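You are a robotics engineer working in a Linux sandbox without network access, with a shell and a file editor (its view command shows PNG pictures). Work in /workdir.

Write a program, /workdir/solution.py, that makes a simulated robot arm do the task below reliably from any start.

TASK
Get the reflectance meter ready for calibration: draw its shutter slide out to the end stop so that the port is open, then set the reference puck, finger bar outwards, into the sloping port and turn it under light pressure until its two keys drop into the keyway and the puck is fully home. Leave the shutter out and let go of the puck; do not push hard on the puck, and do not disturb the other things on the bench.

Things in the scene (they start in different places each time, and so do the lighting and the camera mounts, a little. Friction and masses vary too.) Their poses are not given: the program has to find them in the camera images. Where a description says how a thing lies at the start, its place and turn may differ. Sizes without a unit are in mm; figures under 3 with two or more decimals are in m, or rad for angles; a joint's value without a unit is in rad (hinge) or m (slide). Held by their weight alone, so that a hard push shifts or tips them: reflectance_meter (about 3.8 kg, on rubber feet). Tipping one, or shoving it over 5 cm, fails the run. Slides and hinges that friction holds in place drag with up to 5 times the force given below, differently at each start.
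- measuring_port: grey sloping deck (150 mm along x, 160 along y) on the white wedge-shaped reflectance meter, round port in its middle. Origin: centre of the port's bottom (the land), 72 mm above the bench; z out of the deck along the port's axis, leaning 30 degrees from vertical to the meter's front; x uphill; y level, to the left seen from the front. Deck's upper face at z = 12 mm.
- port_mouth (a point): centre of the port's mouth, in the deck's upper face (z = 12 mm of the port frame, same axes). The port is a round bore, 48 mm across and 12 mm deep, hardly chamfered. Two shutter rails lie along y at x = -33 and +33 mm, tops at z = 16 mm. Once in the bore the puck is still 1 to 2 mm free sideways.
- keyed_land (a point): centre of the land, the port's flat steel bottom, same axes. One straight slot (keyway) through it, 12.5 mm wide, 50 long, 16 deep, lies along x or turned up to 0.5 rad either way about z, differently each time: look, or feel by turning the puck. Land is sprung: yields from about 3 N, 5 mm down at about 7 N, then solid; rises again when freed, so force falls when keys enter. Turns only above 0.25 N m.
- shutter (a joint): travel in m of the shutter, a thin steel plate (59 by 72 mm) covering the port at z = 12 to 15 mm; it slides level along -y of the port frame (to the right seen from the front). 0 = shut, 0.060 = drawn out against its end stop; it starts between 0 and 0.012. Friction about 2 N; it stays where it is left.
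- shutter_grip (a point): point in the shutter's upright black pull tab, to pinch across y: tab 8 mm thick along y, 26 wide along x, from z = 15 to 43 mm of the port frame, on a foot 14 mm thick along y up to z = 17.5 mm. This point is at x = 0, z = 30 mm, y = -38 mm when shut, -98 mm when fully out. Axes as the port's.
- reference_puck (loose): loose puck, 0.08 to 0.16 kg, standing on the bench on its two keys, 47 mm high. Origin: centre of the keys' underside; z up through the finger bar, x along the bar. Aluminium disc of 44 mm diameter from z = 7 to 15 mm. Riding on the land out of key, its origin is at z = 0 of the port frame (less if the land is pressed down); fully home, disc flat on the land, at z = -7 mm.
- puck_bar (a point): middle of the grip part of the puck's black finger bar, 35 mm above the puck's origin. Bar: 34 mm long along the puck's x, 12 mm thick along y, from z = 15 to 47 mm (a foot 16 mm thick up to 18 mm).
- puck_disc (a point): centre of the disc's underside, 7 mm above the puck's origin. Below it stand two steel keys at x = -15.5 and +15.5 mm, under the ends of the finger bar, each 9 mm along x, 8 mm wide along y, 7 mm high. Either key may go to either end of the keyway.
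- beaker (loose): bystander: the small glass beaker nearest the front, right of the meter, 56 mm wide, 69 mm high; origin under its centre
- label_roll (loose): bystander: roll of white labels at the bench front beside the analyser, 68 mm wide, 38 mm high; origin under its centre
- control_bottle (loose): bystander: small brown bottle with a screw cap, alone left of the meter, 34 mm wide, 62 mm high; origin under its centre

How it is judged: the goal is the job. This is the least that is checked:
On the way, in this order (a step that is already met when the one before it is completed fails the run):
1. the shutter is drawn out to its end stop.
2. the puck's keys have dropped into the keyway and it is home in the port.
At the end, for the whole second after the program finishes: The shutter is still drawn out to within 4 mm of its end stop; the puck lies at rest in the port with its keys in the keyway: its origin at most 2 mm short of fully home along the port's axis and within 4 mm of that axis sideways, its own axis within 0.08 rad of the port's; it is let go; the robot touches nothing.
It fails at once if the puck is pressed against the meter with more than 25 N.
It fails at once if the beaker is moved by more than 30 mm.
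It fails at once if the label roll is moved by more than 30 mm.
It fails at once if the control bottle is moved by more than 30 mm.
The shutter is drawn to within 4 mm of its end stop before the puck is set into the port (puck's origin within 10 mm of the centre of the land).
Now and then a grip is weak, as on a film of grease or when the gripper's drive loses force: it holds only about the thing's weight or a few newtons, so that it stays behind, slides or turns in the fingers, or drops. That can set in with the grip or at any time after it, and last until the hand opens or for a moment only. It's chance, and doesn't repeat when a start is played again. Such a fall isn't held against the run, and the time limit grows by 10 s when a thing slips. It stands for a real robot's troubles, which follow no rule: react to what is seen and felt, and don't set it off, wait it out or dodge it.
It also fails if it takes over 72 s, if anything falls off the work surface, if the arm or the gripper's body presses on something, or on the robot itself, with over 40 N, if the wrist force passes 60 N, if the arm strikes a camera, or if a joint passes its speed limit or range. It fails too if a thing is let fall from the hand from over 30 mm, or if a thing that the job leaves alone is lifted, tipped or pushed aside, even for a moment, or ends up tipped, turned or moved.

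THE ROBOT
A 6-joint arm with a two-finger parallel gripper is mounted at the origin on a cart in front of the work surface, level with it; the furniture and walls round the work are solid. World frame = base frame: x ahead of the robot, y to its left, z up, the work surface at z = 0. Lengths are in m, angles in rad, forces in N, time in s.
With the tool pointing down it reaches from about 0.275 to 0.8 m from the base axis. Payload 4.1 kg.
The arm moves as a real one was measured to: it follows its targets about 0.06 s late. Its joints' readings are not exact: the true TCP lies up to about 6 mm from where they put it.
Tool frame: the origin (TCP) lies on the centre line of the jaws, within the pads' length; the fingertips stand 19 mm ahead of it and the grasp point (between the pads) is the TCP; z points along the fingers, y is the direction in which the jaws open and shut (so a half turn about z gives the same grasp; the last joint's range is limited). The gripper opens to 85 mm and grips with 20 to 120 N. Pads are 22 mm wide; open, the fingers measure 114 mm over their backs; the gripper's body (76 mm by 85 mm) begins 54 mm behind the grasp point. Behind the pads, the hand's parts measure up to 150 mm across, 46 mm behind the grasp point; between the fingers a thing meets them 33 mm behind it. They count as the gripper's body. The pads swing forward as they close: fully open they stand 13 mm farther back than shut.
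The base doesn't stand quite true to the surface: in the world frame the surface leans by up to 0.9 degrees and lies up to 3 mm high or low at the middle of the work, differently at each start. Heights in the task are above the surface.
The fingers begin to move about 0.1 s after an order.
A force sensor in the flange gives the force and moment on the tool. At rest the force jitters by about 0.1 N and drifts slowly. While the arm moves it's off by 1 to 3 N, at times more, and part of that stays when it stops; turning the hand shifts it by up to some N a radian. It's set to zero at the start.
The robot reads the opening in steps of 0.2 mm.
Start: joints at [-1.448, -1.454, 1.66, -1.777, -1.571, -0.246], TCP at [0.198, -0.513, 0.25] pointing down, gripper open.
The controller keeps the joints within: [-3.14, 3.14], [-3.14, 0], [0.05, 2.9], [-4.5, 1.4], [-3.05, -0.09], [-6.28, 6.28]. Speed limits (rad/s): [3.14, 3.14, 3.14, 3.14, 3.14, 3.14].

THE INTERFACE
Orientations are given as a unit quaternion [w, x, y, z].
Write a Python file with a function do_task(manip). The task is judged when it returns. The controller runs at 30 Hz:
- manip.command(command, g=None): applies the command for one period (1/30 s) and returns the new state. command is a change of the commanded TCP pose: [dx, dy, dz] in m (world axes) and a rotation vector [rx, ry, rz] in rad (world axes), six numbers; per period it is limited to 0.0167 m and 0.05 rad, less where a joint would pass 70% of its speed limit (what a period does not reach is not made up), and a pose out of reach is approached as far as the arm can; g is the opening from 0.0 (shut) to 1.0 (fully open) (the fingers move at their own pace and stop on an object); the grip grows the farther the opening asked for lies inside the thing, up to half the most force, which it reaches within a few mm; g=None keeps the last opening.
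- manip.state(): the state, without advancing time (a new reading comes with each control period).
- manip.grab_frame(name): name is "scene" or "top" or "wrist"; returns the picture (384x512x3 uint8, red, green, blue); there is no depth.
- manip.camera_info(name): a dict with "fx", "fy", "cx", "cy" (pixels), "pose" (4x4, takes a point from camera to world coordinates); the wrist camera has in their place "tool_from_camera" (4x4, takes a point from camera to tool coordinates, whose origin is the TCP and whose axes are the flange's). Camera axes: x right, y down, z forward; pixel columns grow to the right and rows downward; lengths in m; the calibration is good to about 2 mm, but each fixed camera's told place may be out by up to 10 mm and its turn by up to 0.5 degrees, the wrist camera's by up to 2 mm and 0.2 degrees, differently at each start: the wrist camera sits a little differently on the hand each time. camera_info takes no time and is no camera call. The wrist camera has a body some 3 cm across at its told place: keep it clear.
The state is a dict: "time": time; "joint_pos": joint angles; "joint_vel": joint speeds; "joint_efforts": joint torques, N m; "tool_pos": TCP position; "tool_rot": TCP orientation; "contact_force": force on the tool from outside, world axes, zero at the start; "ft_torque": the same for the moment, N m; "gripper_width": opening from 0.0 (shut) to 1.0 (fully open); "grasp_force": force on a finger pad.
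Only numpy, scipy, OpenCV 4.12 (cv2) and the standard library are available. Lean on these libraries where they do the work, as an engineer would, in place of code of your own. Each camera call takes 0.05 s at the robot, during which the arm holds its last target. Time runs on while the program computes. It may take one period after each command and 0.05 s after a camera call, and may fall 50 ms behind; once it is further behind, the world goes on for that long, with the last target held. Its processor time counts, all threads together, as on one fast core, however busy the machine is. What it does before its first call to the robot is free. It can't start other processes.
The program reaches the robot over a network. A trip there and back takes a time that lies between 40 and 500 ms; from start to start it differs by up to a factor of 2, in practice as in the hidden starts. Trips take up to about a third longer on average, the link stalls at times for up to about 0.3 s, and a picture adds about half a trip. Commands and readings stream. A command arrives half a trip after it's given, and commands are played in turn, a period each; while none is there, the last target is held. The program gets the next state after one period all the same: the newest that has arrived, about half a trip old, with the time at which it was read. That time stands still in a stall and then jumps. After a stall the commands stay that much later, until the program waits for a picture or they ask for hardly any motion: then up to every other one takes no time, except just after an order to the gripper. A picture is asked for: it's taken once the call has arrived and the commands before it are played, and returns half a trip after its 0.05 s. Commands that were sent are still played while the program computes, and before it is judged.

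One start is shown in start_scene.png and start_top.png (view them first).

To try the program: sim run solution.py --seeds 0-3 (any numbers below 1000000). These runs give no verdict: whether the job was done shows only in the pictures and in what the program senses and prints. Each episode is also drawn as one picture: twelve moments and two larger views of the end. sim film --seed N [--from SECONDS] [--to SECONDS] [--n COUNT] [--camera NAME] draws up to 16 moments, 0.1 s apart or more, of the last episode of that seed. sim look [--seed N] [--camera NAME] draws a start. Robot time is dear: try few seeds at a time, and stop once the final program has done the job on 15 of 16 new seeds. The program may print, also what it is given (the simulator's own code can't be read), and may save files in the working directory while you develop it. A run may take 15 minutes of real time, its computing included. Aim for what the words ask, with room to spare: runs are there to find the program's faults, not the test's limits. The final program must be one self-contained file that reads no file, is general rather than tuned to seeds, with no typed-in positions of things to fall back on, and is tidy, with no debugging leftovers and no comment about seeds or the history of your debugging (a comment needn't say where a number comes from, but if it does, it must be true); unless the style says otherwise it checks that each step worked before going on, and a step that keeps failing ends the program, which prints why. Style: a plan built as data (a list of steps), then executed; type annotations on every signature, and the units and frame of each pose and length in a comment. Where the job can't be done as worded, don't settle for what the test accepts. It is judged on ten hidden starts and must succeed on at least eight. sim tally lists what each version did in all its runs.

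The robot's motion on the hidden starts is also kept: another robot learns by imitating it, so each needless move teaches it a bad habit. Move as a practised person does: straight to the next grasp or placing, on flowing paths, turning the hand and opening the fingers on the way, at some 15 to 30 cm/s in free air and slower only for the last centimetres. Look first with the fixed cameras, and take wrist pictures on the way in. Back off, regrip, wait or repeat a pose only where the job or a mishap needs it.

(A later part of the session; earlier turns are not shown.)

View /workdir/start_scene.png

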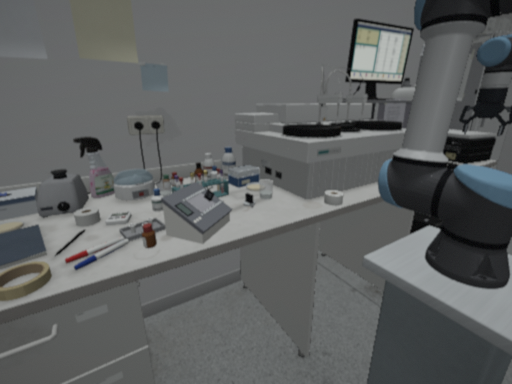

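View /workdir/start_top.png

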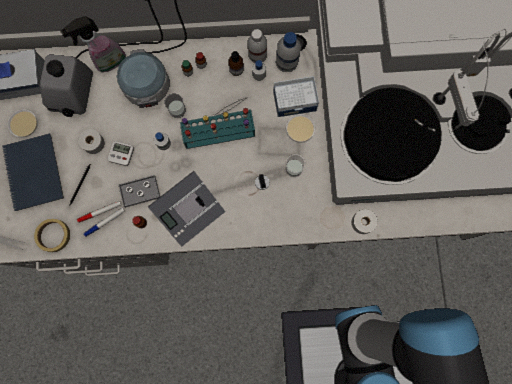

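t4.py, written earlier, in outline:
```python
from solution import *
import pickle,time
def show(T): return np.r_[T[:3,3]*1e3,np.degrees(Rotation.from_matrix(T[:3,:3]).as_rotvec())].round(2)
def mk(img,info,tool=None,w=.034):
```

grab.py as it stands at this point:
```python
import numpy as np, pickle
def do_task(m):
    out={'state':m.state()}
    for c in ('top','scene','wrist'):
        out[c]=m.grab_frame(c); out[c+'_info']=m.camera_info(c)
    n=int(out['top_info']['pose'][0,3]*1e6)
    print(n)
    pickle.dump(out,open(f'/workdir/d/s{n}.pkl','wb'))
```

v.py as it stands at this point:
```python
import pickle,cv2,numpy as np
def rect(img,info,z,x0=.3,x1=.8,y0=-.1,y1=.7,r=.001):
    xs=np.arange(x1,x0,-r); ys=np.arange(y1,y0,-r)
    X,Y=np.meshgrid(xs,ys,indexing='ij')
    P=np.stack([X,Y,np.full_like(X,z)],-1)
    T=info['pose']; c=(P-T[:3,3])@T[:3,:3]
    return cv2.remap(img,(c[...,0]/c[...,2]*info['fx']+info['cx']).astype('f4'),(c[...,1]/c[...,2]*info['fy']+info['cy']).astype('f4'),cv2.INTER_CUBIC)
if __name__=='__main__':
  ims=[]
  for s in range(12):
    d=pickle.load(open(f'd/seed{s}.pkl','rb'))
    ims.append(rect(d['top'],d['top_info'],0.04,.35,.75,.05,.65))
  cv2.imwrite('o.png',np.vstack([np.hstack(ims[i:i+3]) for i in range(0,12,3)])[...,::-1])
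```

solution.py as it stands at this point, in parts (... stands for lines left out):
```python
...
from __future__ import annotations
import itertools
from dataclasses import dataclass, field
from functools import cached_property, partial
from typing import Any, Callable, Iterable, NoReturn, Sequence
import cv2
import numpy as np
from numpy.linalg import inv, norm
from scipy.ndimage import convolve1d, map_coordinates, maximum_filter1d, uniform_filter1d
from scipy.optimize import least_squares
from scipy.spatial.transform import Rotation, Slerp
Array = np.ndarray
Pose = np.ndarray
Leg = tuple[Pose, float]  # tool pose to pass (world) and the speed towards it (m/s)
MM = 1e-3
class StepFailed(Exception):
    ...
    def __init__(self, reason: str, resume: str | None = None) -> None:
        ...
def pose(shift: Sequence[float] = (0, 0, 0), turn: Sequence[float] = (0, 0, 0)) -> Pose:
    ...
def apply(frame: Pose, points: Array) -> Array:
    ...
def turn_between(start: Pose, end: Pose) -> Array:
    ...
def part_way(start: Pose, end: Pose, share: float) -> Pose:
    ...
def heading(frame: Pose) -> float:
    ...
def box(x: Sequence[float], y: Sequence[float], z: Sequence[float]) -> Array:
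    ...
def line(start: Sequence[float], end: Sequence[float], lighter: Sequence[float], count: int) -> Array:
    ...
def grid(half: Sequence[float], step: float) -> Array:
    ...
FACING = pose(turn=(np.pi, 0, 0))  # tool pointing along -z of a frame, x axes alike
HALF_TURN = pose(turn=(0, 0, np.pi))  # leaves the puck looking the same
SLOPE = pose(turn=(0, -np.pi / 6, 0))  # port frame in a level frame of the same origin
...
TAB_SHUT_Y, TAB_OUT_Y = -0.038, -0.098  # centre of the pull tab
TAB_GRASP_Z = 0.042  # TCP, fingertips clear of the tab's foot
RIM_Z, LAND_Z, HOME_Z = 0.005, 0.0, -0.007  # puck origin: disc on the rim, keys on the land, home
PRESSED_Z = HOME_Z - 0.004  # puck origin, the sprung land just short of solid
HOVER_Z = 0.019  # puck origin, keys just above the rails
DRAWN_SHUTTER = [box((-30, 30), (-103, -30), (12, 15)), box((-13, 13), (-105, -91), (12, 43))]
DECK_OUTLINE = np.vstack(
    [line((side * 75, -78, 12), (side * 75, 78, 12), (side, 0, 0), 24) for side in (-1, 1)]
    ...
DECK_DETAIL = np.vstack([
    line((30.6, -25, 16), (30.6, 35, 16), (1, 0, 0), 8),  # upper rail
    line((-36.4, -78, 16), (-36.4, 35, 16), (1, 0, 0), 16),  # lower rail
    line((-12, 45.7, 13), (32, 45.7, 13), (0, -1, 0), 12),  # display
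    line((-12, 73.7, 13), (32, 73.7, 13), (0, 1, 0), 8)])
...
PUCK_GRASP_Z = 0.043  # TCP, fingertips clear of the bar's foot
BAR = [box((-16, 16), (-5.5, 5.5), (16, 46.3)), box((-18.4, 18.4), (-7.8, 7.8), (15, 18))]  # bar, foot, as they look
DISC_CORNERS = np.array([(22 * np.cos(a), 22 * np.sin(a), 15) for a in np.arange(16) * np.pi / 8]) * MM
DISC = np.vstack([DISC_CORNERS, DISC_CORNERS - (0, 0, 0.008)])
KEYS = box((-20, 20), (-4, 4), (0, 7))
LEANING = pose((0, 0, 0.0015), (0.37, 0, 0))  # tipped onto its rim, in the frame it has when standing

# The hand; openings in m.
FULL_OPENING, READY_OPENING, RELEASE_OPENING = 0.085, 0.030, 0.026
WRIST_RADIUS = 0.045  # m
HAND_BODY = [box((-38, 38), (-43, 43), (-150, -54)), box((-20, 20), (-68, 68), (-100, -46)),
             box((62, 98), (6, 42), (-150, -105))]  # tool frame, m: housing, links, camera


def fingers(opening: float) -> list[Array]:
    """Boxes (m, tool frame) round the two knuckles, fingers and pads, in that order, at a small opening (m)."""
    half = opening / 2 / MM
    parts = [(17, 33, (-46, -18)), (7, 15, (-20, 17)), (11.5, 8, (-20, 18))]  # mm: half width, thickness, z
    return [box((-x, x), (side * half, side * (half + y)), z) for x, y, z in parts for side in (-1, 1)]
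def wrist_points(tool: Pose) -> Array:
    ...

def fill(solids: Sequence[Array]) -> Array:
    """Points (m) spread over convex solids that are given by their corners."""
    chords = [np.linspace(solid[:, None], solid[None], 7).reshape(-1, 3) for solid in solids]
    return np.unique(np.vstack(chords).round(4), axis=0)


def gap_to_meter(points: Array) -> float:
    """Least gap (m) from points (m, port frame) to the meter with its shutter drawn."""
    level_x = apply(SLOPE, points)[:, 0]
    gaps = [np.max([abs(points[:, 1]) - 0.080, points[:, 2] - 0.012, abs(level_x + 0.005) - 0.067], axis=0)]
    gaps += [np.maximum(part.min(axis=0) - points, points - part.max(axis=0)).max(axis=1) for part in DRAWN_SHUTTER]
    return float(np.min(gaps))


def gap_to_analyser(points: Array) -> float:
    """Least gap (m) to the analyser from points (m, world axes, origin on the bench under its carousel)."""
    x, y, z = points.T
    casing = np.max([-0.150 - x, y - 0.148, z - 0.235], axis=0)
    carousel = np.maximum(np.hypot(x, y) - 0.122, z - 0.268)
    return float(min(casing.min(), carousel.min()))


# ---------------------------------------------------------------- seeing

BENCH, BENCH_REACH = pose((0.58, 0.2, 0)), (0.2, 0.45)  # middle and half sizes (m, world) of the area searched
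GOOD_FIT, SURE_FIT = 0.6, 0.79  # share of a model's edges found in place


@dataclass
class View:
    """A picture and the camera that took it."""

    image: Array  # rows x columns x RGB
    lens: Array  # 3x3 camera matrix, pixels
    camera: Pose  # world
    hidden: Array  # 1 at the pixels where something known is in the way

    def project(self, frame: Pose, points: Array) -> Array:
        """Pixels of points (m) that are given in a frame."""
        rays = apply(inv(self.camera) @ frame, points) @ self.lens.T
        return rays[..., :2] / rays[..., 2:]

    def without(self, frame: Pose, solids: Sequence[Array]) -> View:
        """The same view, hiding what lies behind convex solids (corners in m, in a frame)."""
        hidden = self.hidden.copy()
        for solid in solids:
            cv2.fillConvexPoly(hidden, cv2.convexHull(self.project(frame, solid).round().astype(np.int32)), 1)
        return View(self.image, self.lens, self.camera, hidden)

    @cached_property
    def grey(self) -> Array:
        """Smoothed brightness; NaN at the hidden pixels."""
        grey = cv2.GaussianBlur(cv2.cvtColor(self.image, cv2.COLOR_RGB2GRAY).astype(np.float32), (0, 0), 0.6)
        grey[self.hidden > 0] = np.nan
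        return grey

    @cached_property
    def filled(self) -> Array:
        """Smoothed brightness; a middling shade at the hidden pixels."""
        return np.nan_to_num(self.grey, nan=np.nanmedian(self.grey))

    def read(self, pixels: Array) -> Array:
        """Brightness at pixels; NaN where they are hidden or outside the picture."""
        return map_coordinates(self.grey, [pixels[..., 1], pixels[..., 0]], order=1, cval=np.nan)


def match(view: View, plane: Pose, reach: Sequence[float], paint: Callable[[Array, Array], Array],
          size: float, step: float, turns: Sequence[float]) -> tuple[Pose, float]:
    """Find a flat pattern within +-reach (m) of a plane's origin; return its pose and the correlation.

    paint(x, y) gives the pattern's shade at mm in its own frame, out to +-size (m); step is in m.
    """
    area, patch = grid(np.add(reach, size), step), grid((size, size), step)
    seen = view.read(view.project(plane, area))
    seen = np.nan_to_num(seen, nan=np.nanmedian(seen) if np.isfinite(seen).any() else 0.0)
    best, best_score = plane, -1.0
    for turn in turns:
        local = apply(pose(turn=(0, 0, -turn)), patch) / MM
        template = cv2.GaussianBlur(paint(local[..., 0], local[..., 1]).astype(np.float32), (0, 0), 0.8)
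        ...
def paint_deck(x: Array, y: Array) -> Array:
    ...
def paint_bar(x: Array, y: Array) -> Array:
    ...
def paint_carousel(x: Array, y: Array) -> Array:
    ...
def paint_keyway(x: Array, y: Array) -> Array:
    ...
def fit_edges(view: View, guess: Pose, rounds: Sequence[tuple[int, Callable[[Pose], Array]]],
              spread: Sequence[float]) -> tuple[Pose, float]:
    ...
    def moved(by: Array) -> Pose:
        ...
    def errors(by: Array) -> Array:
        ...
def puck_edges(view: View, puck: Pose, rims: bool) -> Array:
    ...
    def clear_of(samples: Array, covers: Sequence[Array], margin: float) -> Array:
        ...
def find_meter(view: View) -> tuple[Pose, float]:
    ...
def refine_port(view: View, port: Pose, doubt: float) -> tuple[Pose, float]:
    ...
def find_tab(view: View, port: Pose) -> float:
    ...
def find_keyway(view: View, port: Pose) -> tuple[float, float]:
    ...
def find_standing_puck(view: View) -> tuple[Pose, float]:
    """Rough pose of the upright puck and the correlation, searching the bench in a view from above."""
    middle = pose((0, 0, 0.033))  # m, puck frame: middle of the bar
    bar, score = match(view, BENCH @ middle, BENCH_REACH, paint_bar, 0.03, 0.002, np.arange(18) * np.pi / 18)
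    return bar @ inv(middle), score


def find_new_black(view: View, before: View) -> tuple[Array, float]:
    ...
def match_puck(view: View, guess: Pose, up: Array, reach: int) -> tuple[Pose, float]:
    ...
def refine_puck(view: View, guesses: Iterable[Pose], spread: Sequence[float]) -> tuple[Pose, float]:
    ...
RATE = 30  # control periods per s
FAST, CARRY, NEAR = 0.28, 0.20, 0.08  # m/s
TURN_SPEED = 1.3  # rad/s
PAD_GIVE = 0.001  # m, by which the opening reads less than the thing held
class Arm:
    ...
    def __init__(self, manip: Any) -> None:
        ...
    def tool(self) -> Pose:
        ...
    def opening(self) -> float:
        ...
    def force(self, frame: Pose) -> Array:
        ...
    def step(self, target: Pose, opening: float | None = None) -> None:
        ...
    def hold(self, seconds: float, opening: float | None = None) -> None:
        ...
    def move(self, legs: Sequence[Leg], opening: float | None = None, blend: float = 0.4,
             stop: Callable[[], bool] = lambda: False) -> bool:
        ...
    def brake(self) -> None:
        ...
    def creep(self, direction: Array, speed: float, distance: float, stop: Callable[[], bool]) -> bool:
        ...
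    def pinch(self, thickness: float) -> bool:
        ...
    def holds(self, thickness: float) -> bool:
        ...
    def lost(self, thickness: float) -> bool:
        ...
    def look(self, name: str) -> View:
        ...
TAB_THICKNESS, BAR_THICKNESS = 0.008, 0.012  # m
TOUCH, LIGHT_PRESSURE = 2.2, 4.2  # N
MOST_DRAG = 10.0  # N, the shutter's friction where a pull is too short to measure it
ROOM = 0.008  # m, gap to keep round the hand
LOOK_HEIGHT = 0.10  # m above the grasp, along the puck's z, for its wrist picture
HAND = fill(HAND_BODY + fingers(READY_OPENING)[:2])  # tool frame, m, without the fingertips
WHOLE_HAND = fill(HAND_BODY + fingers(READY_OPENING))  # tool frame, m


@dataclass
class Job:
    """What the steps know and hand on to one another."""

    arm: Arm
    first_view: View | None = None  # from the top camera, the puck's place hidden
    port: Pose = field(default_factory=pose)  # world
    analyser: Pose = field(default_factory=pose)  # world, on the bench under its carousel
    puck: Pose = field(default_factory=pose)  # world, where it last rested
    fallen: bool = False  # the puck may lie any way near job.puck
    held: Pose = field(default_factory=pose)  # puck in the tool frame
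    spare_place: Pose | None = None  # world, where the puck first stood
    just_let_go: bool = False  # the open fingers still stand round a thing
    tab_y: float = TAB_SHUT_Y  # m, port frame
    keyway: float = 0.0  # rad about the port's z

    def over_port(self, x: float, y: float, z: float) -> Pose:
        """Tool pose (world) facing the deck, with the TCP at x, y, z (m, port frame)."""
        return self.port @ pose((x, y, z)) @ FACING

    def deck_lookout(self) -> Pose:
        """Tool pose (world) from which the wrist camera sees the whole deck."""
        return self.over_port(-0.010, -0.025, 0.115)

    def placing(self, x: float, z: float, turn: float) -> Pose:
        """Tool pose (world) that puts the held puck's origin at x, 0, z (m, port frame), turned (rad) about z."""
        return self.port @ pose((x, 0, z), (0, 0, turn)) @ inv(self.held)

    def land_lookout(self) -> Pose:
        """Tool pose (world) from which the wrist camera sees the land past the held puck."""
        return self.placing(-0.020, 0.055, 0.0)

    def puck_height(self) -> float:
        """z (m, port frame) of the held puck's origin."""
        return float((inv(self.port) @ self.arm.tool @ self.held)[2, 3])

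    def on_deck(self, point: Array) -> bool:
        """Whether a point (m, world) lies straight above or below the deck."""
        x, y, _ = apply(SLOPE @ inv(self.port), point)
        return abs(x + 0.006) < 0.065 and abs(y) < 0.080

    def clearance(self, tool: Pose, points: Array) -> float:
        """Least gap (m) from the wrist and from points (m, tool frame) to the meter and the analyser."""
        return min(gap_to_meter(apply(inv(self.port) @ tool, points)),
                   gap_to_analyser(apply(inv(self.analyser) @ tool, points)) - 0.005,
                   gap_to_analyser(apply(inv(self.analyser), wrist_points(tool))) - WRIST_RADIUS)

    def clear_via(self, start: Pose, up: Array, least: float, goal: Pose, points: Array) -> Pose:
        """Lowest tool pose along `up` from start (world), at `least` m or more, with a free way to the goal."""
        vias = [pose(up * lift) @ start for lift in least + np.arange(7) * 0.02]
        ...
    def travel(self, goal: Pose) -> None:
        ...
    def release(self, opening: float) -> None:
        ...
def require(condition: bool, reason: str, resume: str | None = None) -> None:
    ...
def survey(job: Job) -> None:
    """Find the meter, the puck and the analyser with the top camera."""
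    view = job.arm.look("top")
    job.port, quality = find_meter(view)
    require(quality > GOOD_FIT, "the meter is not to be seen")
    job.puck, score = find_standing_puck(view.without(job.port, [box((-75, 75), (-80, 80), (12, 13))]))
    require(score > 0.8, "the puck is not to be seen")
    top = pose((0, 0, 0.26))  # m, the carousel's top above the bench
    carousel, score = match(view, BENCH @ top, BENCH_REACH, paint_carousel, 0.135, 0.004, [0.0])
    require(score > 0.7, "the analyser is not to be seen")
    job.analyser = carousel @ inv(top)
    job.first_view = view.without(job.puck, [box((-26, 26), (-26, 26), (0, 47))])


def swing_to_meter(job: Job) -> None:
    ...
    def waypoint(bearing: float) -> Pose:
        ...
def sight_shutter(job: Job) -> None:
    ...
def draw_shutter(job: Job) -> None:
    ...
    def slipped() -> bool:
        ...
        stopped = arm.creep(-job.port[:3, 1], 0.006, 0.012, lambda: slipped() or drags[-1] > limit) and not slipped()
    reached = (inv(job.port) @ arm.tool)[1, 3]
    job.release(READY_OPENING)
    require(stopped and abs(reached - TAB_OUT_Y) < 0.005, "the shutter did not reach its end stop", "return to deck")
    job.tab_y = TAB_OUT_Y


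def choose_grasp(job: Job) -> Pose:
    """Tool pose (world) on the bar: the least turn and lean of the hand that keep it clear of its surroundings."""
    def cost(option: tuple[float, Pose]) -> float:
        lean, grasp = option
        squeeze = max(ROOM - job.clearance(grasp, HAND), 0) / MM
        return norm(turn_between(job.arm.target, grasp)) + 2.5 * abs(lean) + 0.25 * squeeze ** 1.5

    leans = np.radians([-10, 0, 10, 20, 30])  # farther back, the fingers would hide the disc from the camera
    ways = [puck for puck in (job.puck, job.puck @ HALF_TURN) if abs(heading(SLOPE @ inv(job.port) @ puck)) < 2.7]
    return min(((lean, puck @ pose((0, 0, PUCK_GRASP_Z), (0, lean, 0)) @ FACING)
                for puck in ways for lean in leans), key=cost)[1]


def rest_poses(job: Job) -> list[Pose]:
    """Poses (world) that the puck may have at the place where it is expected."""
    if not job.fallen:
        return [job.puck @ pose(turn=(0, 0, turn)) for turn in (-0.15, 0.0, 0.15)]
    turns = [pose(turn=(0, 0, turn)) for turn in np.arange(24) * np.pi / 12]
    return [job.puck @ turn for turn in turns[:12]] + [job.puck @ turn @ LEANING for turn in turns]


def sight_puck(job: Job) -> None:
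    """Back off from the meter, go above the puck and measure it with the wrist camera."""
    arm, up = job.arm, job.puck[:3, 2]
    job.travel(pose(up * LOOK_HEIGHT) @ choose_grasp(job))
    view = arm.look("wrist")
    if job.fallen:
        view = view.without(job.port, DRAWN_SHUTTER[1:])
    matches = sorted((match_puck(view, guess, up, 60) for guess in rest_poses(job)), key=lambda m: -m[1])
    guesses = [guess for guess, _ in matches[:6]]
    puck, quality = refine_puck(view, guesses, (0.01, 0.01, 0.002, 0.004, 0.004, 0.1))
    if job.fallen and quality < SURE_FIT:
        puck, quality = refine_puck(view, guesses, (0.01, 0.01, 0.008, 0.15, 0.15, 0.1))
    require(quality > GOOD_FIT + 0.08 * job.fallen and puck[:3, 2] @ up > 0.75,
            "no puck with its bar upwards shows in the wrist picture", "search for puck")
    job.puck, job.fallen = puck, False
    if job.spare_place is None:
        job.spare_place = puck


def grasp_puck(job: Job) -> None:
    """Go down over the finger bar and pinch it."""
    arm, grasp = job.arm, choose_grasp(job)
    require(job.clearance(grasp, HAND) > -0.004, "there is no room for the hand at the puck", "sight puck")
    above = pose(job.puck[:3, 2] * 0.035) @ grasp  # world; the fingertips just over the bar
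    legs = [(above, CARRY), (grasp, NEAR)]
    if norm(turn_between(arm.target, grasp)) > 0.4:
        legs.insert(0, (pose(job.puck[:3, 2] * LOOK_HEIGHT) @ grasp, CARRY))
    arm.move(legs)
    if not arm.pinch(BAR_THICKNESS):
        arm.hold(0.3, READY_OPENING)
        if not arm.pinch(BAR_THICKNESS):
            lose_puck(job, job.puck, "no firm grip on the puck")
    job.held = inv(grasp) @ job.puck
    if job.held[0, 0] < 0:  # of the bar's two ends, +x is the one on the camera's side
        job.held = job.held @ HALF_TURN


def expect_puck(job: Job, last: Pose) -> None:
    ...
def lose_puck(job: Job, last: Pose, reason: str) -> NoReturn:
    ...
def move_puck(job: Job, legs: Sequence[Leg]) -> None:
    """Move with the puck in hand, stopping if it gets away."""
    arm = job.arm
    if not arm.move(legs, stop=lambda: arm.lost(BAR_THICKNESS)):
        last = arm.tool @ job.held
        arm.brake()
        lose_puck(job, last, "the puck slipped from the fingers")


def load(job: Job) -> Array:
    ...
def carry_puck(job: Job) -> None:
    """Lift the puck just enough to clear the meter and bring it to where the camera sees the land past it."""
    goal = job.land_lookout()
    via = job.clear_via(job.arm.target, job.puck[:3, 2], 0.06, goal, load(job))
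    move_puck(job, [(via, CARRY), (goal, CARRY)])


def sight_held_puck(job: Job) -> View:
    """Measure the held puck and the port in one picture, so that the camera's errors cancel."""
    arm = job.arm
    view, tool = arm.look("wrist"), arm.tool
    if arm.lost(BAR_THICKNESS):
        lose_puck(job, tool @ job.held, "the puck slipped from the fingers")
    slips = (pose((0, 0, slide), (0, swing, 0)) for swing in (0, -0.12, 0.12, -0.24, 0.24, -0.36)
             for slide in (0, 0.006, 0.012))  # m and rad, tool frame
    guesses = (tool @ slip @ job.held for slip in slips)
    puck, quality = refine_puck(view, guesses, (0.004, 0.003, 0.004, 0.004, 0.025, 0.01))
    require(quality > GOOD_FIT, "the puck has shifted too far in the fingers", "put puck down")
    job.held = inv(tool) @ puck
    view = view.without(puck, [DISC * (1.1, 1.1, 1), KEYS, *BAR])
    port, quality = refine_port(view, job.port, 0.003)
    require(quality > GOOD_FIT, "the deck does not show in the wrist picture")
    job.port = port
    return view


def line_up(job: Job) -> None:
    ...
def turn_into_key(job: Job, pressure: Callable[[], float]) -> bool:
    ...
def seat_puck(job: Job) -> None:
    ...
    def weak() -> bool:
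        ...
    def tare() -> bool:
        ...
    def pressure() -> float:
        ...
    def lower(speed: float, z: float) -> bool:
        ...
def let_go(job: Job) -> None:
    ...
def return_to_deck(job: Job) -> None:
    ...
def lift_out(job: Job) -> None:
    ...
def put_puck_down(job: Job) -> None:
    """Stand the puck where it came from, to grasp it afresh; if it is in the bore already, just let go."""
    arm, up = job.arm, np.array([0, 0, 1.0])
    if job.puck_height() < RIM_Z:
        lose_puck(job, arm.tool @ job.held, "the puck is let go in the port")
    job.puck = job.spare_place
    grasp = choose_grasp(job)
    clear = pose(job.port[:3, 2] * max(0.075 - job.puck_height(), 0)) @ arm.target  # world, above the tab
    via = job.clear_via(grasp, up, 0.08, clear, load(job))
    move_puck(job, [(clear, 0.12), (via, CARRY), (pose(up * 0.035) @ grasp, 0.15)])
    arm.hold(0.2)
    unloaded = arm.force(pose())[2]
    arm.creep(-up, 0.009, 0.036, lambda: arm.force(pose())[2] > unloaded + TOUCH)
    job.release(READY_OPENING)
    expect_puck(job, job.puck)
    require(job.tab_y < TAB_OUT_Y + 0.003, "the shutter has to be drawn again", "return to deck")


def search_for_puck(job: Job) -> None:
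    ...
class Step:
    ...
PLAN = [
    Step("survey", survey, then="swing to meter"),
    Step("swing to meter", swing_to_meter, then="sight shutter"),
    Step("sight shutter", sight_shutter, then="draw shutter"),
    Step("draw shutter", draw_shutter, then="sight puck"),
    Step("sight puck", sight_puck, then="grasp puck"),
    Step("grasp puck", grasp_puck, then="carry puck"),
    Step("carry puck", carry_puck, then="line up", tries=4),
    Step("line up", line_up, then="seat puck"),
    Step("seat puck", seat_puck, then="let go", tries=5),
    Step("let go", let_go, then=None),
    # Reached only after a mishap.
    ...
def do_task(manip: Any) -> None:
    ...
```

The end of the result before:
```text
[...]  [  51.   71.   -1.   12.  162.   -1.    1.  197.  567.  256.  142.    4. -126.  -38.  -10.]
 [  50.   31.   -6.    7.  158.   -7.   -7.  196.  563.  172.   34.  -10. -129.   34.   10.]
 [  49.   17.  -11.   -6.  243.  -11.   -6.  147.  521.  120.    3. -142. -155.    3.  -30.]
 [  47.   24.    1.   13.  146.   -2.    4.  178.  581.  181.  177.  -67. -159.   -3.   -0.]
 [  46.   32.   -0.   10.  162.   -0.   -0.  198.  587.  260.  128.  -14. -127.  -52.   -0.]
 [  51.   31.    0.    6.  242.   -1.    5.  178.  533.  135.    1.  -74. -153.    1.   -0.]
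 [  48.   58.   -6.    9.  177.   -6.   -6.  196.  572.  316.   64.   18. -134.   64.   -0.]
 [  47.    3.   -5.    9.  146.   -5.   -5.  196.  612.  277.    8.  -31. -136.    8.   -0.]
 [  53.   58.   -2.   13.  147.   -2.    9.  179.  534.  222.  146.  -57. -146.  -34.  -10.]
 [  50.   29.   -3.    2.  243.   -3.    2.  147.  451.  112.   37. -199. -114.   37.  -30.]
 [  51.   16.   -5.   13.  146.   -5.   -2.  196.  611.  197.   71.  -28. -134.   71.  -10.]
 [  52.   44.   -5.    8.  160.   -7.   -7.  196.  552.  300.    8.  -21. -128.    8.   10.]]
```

```bash
cd /workdir; python - <<'E'
s=open('solution.py').read()
def r(a,b):
    global s
    assert s.count(a)==1,(a,s.count(a)); s=s.replace(a,b)
a=s.index("def gap_to_meter"); b=s.index("# ---------------------------------------------------------------- seeing")
s=s[:a]+'''def least_gap(*beyond: Array) -> float:
    """Least distance (m, negative inside) of points from a block, given how far out they lie on square axes."""
    return float(np.min(norm(np.maximum(beyond, 0), axis=0) + np.minimum(np.max(beyond, axis=0), 0)))


def gap_to_meter(points: Array) -> float:
    """Least gap (m) from points (m, port frame) to the meter with its shutter drawn."""
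    level_x = apply(SLOPE, points)[:, 0]
    wedge = least_gap(abs(points[:, 1]) - 0.080, np.maximum(points[:, 2] - 0.012, abs(level_x + 0.005) - 0.067))
    return min(wedge, *(least_gap(*np.maximum(part.min(axis=0) - points, points - part.max(axis=0)).T)
                        for part in DRAWN_SHUTTER))


def gap_to_analyser(points: Array) -> float:
    """Least gap (m) to the analyser from points (m, world axes, origin on the bench under its carousel)."""
    x, y, z = points.T
    return min(least_gap(-0.150 - x, y - 0.148, z - 0.235), least_gap(np.hypot(x, y) - 0.122, z - 0.268))


'''+s[b:]
r('''HAND_BODY = [box((-38, 38), (-43, 43), (-150, -54)), box((-20, 20), (-68, 68), (-100, -46)),
             box((62, 98), (6, 42), (-150, -105))]  # tool frame, m: housing, links, camera
''','''HAND_BODY = [  # tool frame, m, at the ready opening
    box((-38, 38), (-43, 43), (-150, -54)),  # housing
    np.vstack([box((-15, 15), (-68, 68), (-100, -68)), box((-15, 15), (-50, 50), (-30,))]),  # outer links
    box((62, 98), (6, 42), (-150, -105))]  # camera
''')
open('solution.py','w').write(s)
E
python mc.py
```

```text
[586.92 281.2   72.26   5.93 -29.6   22.12] [470. 138.   0.   0.   0. 140.] [ 624. -104.    0.    0.    0.    0.]
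swing tabout grasp travel maxz descend carry maxz
0 [ 43.   5. -10.  -5. 145. -10.  -7. 147.]
1 [ 44.   5.  -6.   2. 146.  -7.  -7. 147.]
5 [ 45.   8.  -2.  11. 146.  -3.  -2. 147.]
25 [ 48.  27.  10.  14. 146.  10.  16. 147.]
50 [ 51.  41.  19.  14. 146.  18.  23. 147.]
75 [ 54.  64.  33.  14. 147.  33.  37. 178.]
95 [ 60.  85.  60.  15. 147.  60.  43. 197.]
100 [ 64.  96.  87.  15. 243.  87.  43. 216.]
[[  46.   79.   -2.   14.  146.   -2.    6.  197.  568.  254.   78.    2. -152.   78.   10.]
 [  46.   58.  -10.   -5.  147.  -10.   -5.  147.  503.  114.   15. -132. -251.   15.  -30.]
 [  45.   81.   -0.   14.  147.   -5.   -4.  196.  548.  220.    7.  -25. -148.    7.  -30.]
 [  53.   32.    5.   14.  162.   -2.   -1.  196.  610.  289.  176.  -14. -142.   -4.  -30.]
 [  48.   61.   -2.   12.  162.   -7.   -7.  196.  531.  190.  159.  -12. -126.  -21.  -20.]
 [  55.   65.   -2.   14.  147.   -3.   -3.  179.  515.  238.  147.  -68. -127.  -33.  -20.]
 [  49.   54.   -5.   13.  146.   -5.    1.  197.  591.  267.   36.   -6. -162.   36.    0.]
 [  44.   84.   -6.   12.  161.   -7.   -6.  196.  587.  255.   73.   29. -129.   73.   10.]
 [  50.   74.   -3.   14.  147.   -3.    0.  196.  544.  159.    1.  -39. -156.    1.  -30.]
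 [  56.   62.   -3.    2.  243.   -3.    2.  147.  517.  128.    3. -110. -159.    3.  -30.]
 [  54.   75.   -1.   14.  147.   -5.   -4.  162.  512.  224.  162.  -66. -130.  162.  -20.]
 [  53.   30.   -7.   -2.  146.   -7.   -2.  147.  531.  111.   24. -147. -221.   24.  -30.]
 [  49.   44.   -4.   14.  146.   -5.   -5.  196.  568.  298.   47.  -32. -140.   47.    0.]
 [  51.   47.   -6.    9.  146.   -7.   -7.  177.  570.  326.   55.  -14. -126.   55.    0.]
 [  48.   87.    1.   12.  147.   -1.   -1.  196.  549.  233.  165.   -9. -140.  -15.  -20.]
 [  54.   51.   -6.    9.  146.   -7.   -7.  196.  570.  284.   47.  -16. -126.   47.    0.]
 [  53.   42.   -6.    9.  145.   -7.   -7.  178.  563.  172.   34.  -10. -129.   34.   10.]
 [  48.   32.  -10.   -5.  243.  -10.   -5.  147.  521.  120.    3. -142. -155.    3.  -30.]
 [  57.   46.   -0.   13.  162.   -0.   -0.  198.  587.  260.  128.  -14. -127.  -52.   -0.]
 [  51.   77.   -6.   12.  161.   -7.   -7.  196.  572.  316.   64.   18. -134.   64.   -0.]
 [  59.   16.   -5.   12.  146.   -5.   -5.  196.  612.  277.    8.  -31. -136.    8.   -0.]
 [  51.   31.   -1.   14.  146.   -3.   -2.  196.  611.  197.   71.  -28. -134.   71.  -10.]
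 [  53.   61.   -3.    6.  162.   -7.   -7.  196.  552.  300.    8.  -21. -128.    8.  -30.]]
```

```bash
cd /workdir; mkdir -p lk; time (for s in $(seq 2000 2079); do p=$(sim look --seed $s --camera top | awk '{print $2}'); mv $p lk/$s.png; done)
cat > lk.py <<'E'
from t4 import *
import glob
class A: pass
D=[pickle.load(open(f'd/seed{s}.pkl','rb'))['top_info'] for s in range(12)]
T=np.eye(4); T[:3,3]=np.mean([d['pose'][:3,3] for d in D],0); T[:3,:3]=Rotation.from_matrix([d['pose'][:3,:3] for d in D]).mean().as_matrix(); info=dict(D[0],pose=T)
R=[]
for f in sorted(glob.glob('lk/*.png')):
    im=cv2.imread(f)[...,::-1].copy(); a=A(); a.look=lambda n:mk(im,info); j=Job(a)
    try: survey(j)
    except StepFailed as e: print(f,im.shape,e); continue
    sh=pose((.624,-.089,0))@inv(j.analyser); j.port,j.puck,j.analyser=sh@j.port,sh@j.puck,sh@j.analyser
    a.target=j.over_port(0,-.1,.042); g=choose_grasp(j); h=inv(g)@j.puck
    if h[0,0]<0: h=h@HALF_TURN
    lv=apply(SLOPE@inv(j.port),j.puck[:3,3])
    R.append([int(f[3:7]),*j.port[:2,3]*1e3,np.degrees(heading(j.port)),*j.puck[:2,3]*1e3,*lv[:2]*1e3,np.degrees(heading(g)),show(FACING@h)[4],j.clearance(g,HAND)*1e3,j.clearance(a.target,HAND[:1])*1e3])
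R=np.array(R); print(len(R),R.min(0).round(),R.max(0).round(),sep='\n'); print(R[np.argsort(R[:,10])][:16].round())
im=np.full((500,500,3),255,np.uint8); cv2.rectangle(im,(20,130),(180,260),(0,0,0)); cv2.rectangle(im,(180,190),(205,220),(0,0,255))
for r in R: cv2.circle(im,(int(100-r[7]),int(190-r[6])),3,(255,0,0),-1)
cv2.imwrite('o.png',im)
E
python lk.py
```

View /workdir/o.png

```text
lk/2042.png (384, 512, 3) the puck is not to be seen
79
[2000.  455.  282.   17.  398.   15. -287. -281.  -60.  -30.  -26.    0.]
[2079.  638.  459.   46.  606.  303.  -11.   16.  170.   10.   67.  120.]
[[2023.  600.  355.   29.  552.   95. -168. -204.  160.  -30.  -26.    8.]
 [2047.  455.  410.   31.  484.  107. -132. -274.   10.  -30.  -20.  101.]
 [2078.  518.  323.   39.  432.   55. -236. -153.   50.   10.  -17.   61.]
 [2040.  504.  365.   26.  496.  101. -121. -235.  160.  -30.  -10.   82.]
 [2077.  510.  414.   23.  508.  115. -120. -274.   20.  -30.   -6.   71.]
 [2055.  573.  406.   37.  600.  263.  -64. -130.  170.  -20.   -1.    8.]
 [2031.  508.  330.   36.  554.  121.  -86. -196.   30.  -20.    0.   73.]
 [2004.  606.  282.   27.  564.  105. -119. -138.  140.  -30.    1.   20.]
 [2045.  524.  333.   41.  422.   15. -287. -171.  120.  -30.    1.   49.]
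 [2062.  531.  414.   32.  606.  259.  -19. -171.   30.  -30.    3.   39.]
 [2046.  541.  373.   39.  598.  139. -104. -217.  130.  -10.    3.   27.]
 [2021.  568.  369.   21.  542.  223.  -77. -126.  -10.   -0.    3.   35.]
 [2048.  562.  338.   41.  578.  189.  -86. -123.   10.  -10.    4.   20.]
 [2063.  579.  328.   24.  568.  165.  -77. -144.  -10.   10.    5.   33.]
 [2013.  529.  339.   40.  566.  169.  -81. -154.    0.    0.    6.   45.]
 [2071.  555.  370.   30.  466.   99. -213. -190.   60.  -30.    6.   31.]]

real	2m34.274s
user	0m2.186s
sys	0m0.590s
```

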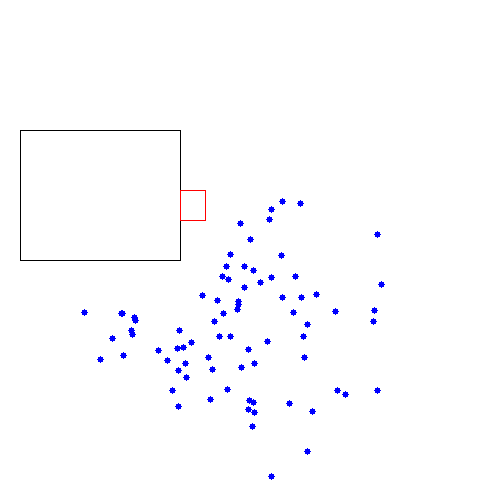

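```bash
cd /workdir; sim run grab.py --seeds 2023,2047,2078,2040,2077,2042,2004,2055 | grep -E '^seed .*ran|^    [0-9]' | paste - - | tee -a ids.txt | awk '{print "mv d/s"$NF".pkl d/seed"$2+0".pkl"}' | sh
cat > t10.py <<'E'
from t4 import *
from v import rect
class A: pass
ims=[]
for s in (2023,2047,2078,2040,2077,2042,2004,2055):
    d=pickle.load(open(f'd/seed{s}.pkl','rb')); v=mk(d['top'],d['top_info']); a=A(); a.look=lambda n:v; j=Job(a); ims.append(rect(d['top'],d['top_info'],.03,.35,.75,-.1,.5))
    try: survey(j)
    except StepFailed as e: print(s,e,find_standing_puck(v)); continue
    a.target=j.over_port(0,-.1,.042); g=choose_grasp(j); h=inv(g)@j.puck
    if h[0,0]<0: h=h@HALF_TURN
    print(s,show(j.port)[:2],show(j.puck)[[0,1,5]],(j.puck-j.analyser)[:2,3]*1e3,round(np.degrees(heading(g))),show(FACING@h)[4],round(j.clearance(g,HAND)*1e3), 'meter',round(1e3*gap_to_meter(apply(inv(j.port)@g,HAND))),[round(1e3*gap_to_analyser(apply(inv(j.analyser)@g,fill([b])))) for b in HAND_BODY],round(1e3*(gap_to_analyser(apply(inv(j.analyser),wrist_points(g)))-.045)))
ims.append(ims[0]*0)
cv2.imwrite('o.png',np.vstack([np.hstack(ims[i:i+3]) for i in (0,3,6)])[...,::-1])
E
python t10.py
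```

View /workdir/o.png

```text
2023 [578.8  348.11] [536.  86. 170.] [-76. 186.] 170 -30.0 -30 meter 99 [-5, -25, 69] 6
2047 [484.97 417.65] [492. 116. 170.] [-120.  200.] 170 -30.0 -10 meter 125 [9, -5, 106] 35
2078 [506.8  320.49] [432.  54.  50.] [-196.  138.] 50 10.0 -14 meter 141 [-5, -8, -9] 18
2040 [493.91 354.08] [494.  88. 160.] [-130.  188.] 160 -30.0 -12 meter 86 [-2, -1, 113] 40
2077 [489.14 421.71] [498. 118.  20.] [-126.  198.] 20 -30.0 -12 meter 114 [8, -7, 47] -2
2042 the puck is not to be seen (array([[-0.34, -0.94,  0.  ,  0.41],
       [ 0.94, -0.34,  0.  ,  0.13],
       [ 0.  ,  0.  ,  1.  ,  0.  ],
       [ 0.  ,  0.  ,  0.  ,  1.  ]]), 0.7905986905097961)
2004 [567.55 280.33] [550.  96. 150.] [-82. 184.] 150 -30.0 -17 meter 23 [-4, -12, 97] 30
2055 [579.34 420.44] [608. 276. 170.] [-28. 356.] 170 -20.0 0 meter 0 [163, 143, 230] 13
```

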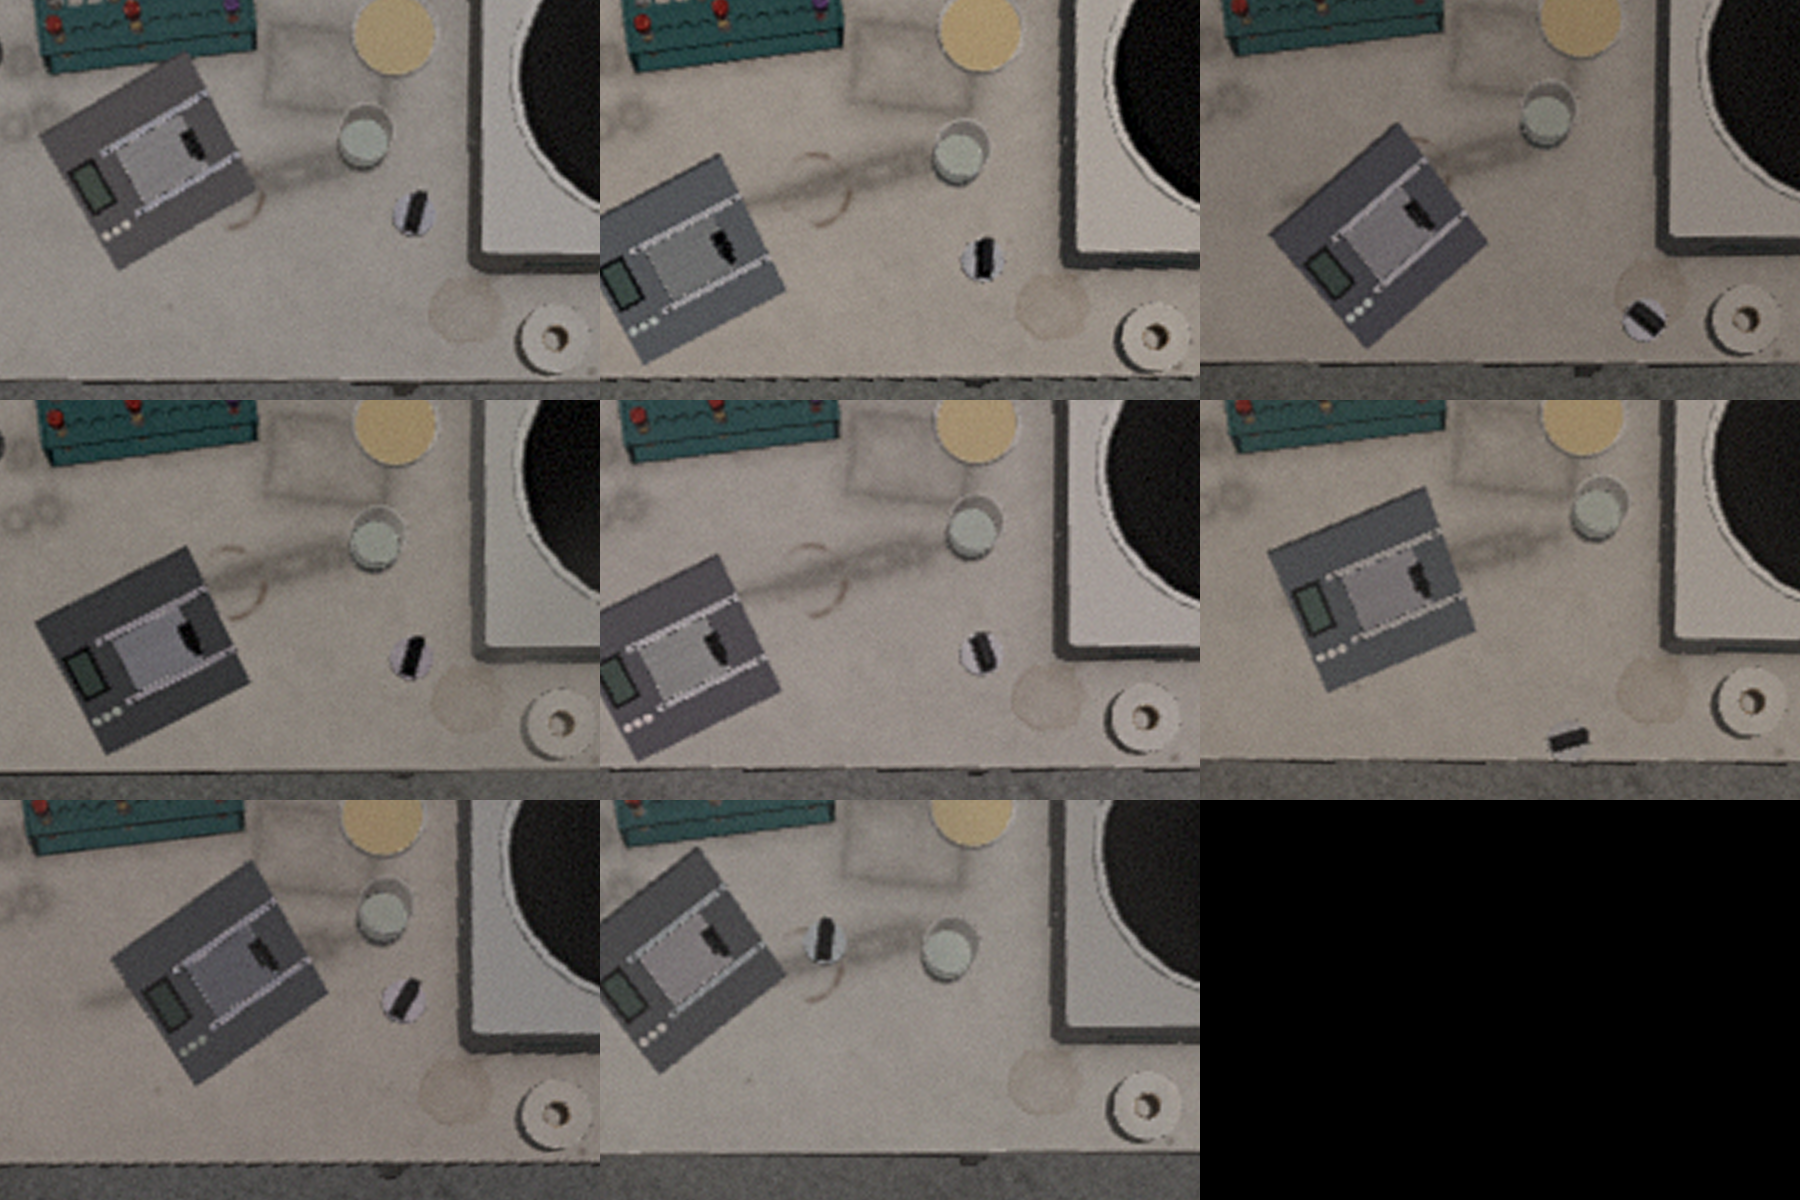

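```bash
cd /workdir; python - <<'E'
s=open('solution.py').read()
def r(a,b):
    global s
    assert s.count(a)==1,(a,s.count(a)); s=s.replace(a,b)
a=s.index("def choose_grasp"); b=s.index("def rest_poses")
s=s[:a]+'''@dataclass
class Grasp:
    """A way to take the puck."""

    puck: Pose  # world, once the closing pads have squared it up
    tool: Pose  # world

    def backed_off(self, distance: float) -> Pose:
        """Tool pose (world) a distance (m) back along the way in."""
        return pose(self.puck[:3, 2] * distance) @ self.tool


def grasp_clearance(job: Job, grasp: Grasp) -> float:
    """Least gap (m) round the hand on its way in to a grasp."""
    return min(job.clearance(grasp.backed_off(distance), HAND) for distance in (0.0, 0.03, 0.06, 0.10))


def choose_grasp(job: Job) -> Grasp:
    """The grasp with the least turn and tilt of the hand that keep it clear of its surroundings.

    The hand may lean along the bar, which it then holds askew, or roll across it, which rocks the
    puck on its keys as the pads close.
    """
    leans = np.radians([-10, 0, 10, 20, 30])  # farther back, the fingers would hide the disc from the camera
    rolls = np.radians([-20, -10, 0, 10, 20])  # farther over, the disc's rim would meet the bench
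    pivot = pose((0, 0, 0.035))  # m, puck frame: middle of the bar's grip
    options = []
    for puck in (job.puck, job.puck @ HALF_TURN):
        if abs(heading(SLOPE @ inv(job.port) @ puck)) < 2.7:  # rad, so that the hand turns back the way it came
            for lean, roll in itertools.product(leans, rolls):
                rocked = puck @ pivot @ pose((0, 0, 0.006 * abs(roll)), (roll, 0, 0)) @ inv(pivot)
                tool = rocked @ pose((0, 0, PUCK_GRASP_Z), (0, lean, 0)) @ FACING
                effort = norm(turn_between(job.arm.target, tool)) + 2.5 * abs(lean) + 4 * abs(roll)
                options.append((effort, Grasp(rocked, tool)))
    best, least_cost = options[0][1], np.inf
    for effort, grasp in sorted(options, key=lambda option: option[0]):
        if effort >= least_cost:
            break
        cost = effort + 0.25 * (max(ROOM - grasp_clearance(job, grasp), 0) / MM) ** 1.5
        if cost < least_cost:
            best, least_cost = grasp, cost
    return best


'''+s[b:]
r("job.travel(pose(up * LOOK_HEIGHT) @ choose_grasp(job))","job.travel(choose_grasp(job).backed_off(LOOK_HEIGHT))")
a=s.index("    require(job.clearance(grasp, HAND) > -0.004"); b=s.index("    if not arm.pinch(BAR_THICKNESS):\n        arm.hold")
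s=s[:a]+'''    require(grasp_clearance(job, grasp) > -0.004, "there is no room for the hand at the puck", "sight puck")
    legs = [(grasp.backed_off(0.035), CARRY), (grasp.tool, NEAR)]
    if norm(turn_between(arm.target, grasp.tool)) > 0.4:
        legs.insert(0, (grasp.backed_off(LOOK_HEIGHT), CARRY))
    arm.move(legs)
'''+s[b:]
r('''    job.held = inv(grasp) @ job.puck
    if job.held[0, 0] < 0:  # of the bar's two ends, +x is the one on the camera's side
        job.held = job.held @ HALF_TURN
''','''    job.held = inv(grasp.tool) @ grasp.puck
''')
r('''    via = job.clear_via(job.arm.target, job.puck[:3, 2], 0.06, goal, load(job))''','''    via = job.clear_via(job.arm.target, (job.arm.target @ job.held)[:3, 2], 0.06, goal, load(job))''')
r('''    arm, up = job.arm, np.array([0, 0, 1.0])
''','''    arm = job.arm
''')
r('''    via = job.clear_via(grasp, up, 0.08, clear, load(job))
    move_puck(job, [(clear, 0.12), (via, CARRY), (pose(up * 0.035) @ grasp, 0.15)])''','''    via = job.clear_via(grasp.tool, grasp.puck[:3, 2], 0.08, clear, load(job))
    move_puck(job, [(clear, 0.12), (via, CARRY), (grasp.backed_off(0.035), 0.15)])''')
r("arm.creep(-up, 0.009, 0.036,","arm.creep(-grasp.puck[:3, 2], 0.009, 0.036,")
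r("    return min(least_gap(-0.150 - x, y - 0.148, z - 0.235), least_gap(np.hypot(x, y) - 0.122, z - 0.268))",
'''    body = least_gap(-0.135 - x, y - 0.133, z - 0.150)
    lid = least_gap(-0.150 - x, y - 0.148, np.maximum(0.150 - z, z - 0.235))
    return min(body, lid, least_gap(np.hypot(x, y) - 0.122, z - 0.268))''')
r('require(score > 0.8, "the puck is not','require(score > 0.7, "the puck is not')
r("paint_bar, 0.03, 0.002","paint_bar, 0.026, 0.002")
r("paint_carousel, 0.135, 0.004","paint_carousel, 0.135, 0.003")
open('solution.py','w').write(s)
E
cat > lk.py <<'E'
from t4 import *
import glob
class A: pass
D=[pickle.load(open(f'd/seed{s}.pkl','rb'))['top_info'] for s in range(12)]
T=np.eye(4); T[:3,3]=np.mean([d['pose'][:3,3] for d in D],0); T[:3,:3]=Rotation.from_matrix([d['pose'][:3,:3] for d in D]).mean().as_matrix(); info=dict(D[0],pose=T)
R=[]
for f in sorted(glob.glob('lk/*.png'))+sorted(glob.glob('d/seed*.pkl')):
    if f[0]=='l': im=cv2.imread(f)[...,::-1].copy(); v=mk(im,info); n=-int(f[3:7])
    else: d=pickle.load(open(f,'rb')); v=mk(d['top'],d['top_info']); im=v.image; n=int(f[6:-4])
    a=A(); a.look=lambda n:v; j=Job(a)
    try: survey(j)
    except StepFailed as e: print(f,im.shape,e); continue
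    vv=v.without(j.port, [box((-75, 75), (-80, 80), (12, 13))]); s1=find_standing_puck(vv)[1]; s2=find_standing_puck(vv.without(j.puck,[box((-26,26),(-26,26),(0,47))]))[1]
    gr=np.clip(128+4*(im[...,1].astype(int)-im[...,0]),0,255).astype('u1'); gv=View(np.dstack([gr]*3),v.lens,v.camera,j.first_view.hidden)
    b,sb=match(gv,j.analyser@pose((-.01,.22,.025)),(.06,.06),lambda x,y:1.*(np.hypot(x,y)<24),.036,.002,[0.])
    a.target=j.over_port(0,-.1,.042); t=time.time(); g=choose_grasp(j); t=time.time()-t; h=inv(g.tool)@g.puck
    P=apply(inv(b)@g.tool,WHOLE_HAND); gb=least_gap(np.hypot(P[:,0],P[:,1])-.029,P[:,2]+.025-.069)
    R.append([n,s1*100,s2*100,sb*100,*(j.puck-j.analyser)[:2,3]*1e3,np.degrees(heading(g.tool)),show(FACING@h)[4],np.degrees(np.arccos(g.puck[2,2])),grasp_clearance(j,g)*1e3,gb*1e3,norm((b-j.puck)[:2,3])*1e3,t*1e3])
R=np.array(R); print('seed s1 s2 sb dx dy head lean roll gap gapbeaker dbeaker ms');print(R.min(0).round(),R.max(0).round(),sep='\n'); print(R[np.argsort(R[:,9])][:18].round()); print(R[np.argsort(R[:,10])][:8].round()); print((R[:,8]>1).mean())
# analyser wall in a wrist view
x=pickle.load(open('d/r250468_2.pkl','rb'))['views'][5]; v=View(x['img'],x['lens'],x['cam'],np.zeros((384,512),np.uint8))
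d=pickle.load(open('d/seed11.pkl','rb')); a=A(); a.look=lambda n:mk(d['top'],d['top_info']); j=Job(a); survey(j); an=pose((x['port']-j.port)[:3,3]*(1,1,0))@j.analyser
c=apply(inv(an),x['cam'][:3,3]); print('cam',c*1e3)
for px in ((500,0),(337,284),(385,383)):
    ray=x['cam'][:3,:3]@inv(x['lens'])@np.r_[px,1]; print(px,[((c+ray*(z-c[2])/ray[2])*1e3).round() for z in (0,.155,.232)])
E
python lk.py
```

```text
seed s1 s2 sb dx dy head lean roll gap gapbeaker dbeaker ms
[-2079.    84.    77.    32.  -227.   102.  -179.   -30.     0.     4.    -8.    43.     3.]
[2078.   98.   86.   96.  -18.  412.  171.   10.   20.   67.  174.  258.   69.]
[[-2048.    90.    81.    95.   -49.   280.    10.   -10.     0.     4.     1.    83.    39.]
 [ 2023.    93.    82.    94.   -74.   183.  -179.   -30.    20.     4.    30.    89.    65.]
 [-2040.    95.    79.    91.  -125.   188.   -17.    10.    20.     5.    43.   120.    49.]
 [-2063.    91.    83.    86.   -54.   253.   -10.    10.     0.     5.    17.    87.    16.]
 [-2013.    90.    79.    92.   -55.   257.     0.     0.     0.     6.    14.    88.    11.]
 [   11.    94.    80.    93.   -91.   224.   140.     0.     0.     6.    34.    92.    21.]
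 [ 2078.    96.    82.    86.  -196.   139.    50.     0.    20.     7.   138.   220.    17.]
 [-2031.    95.    79.    86.   -72.   210.    30.    -0.    10.     7.    11.    81.     8.]
 [ 2040.    95.    78.    91.  -128.   185.   167.   -20.    20.     7.    51.   118.    61.]
 [-2071.    96.    80.    88.  -159.   186.    56.   -20.    10.     7.    39.   121.    27.]
 [-2047.    95.    81.    88.  -141.   195.    10.    -0.    20.     8.    45.   104.    18.]
 [-2079.    94.    79.    93.   -85.   263.   -50.    -0.     0.     8.    32.   100.     5.]
 [-2023.    94.    81.    94.   -70.   181.   171.   -30.    20.     8.    20.    89.    69.]
 [-2046.    94.    80.    32.   -28.   230.   132.   -10.    10.     8.    -8.    43.    30.]
 [  100.    94.    85.    93.  -155.   244.   -40.    10.     0.     9.    71.   122.     6.]
 [-2057.    95.    80.    91.   -67.   229.   -10.    10.     0.     9.    46.    95.     6.]
 [    5.    95.    81.    94.   -98.   341.   -40.     0.     0.     9.    86.   170.     5.]
 [ 2077.    96.    79.    93.  -127.   197.    20.    -0.    20.     9.    65.   121.    17.]]
[[-2046.    94.    80.    32.   -28.   230.   132.   -10.    10.     8.    -8.    43.    30.]
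 [-2048.    90.    81.    95.   -49.   280.    10.   -10.     0.     4.     1.    83.    39.]
 [-2003.    96.    80.    95.   -96.   260.    70.     0.     0.    23.     3.    82.     4.]
 [-2067.    96.    81.    93.   -62.   257.   100.    -0.     0.    17.     7.    85.     5.]
 [-2031.    95.    79.    86.   -72.   210.    30.    -0.    10.     7.    11.    81.     8.]
 [-2043.    95.    81.    93.  -154.   170.   120.   -30.     0.    12.    13.    87.    32.]
 [-2037.    93.    79.    93.   -74.   208.   -27.    10.    20.     9.    14.    85.    32.]
 [-2013.    90.    79.    92.   -55.   257.     0.     0.     0.     6.    14.    88.    11.]]
0.27722772277227725
cam [ -1.93 235.06 265.94]
(500, 0) [array([ 83., 112.,   0.]), array([ 34., 184., 155.]), array([  9., 219., 232.])]
(337, 284) [array([-122.,  112.,    0.]), array([-52., 184., 155.]), array([-17., 219., 232.])]
(385, 383) [array([-187.,   37.,    0.]), array([-79., 152., 155.]), array([-25., 210., 232.])]
```

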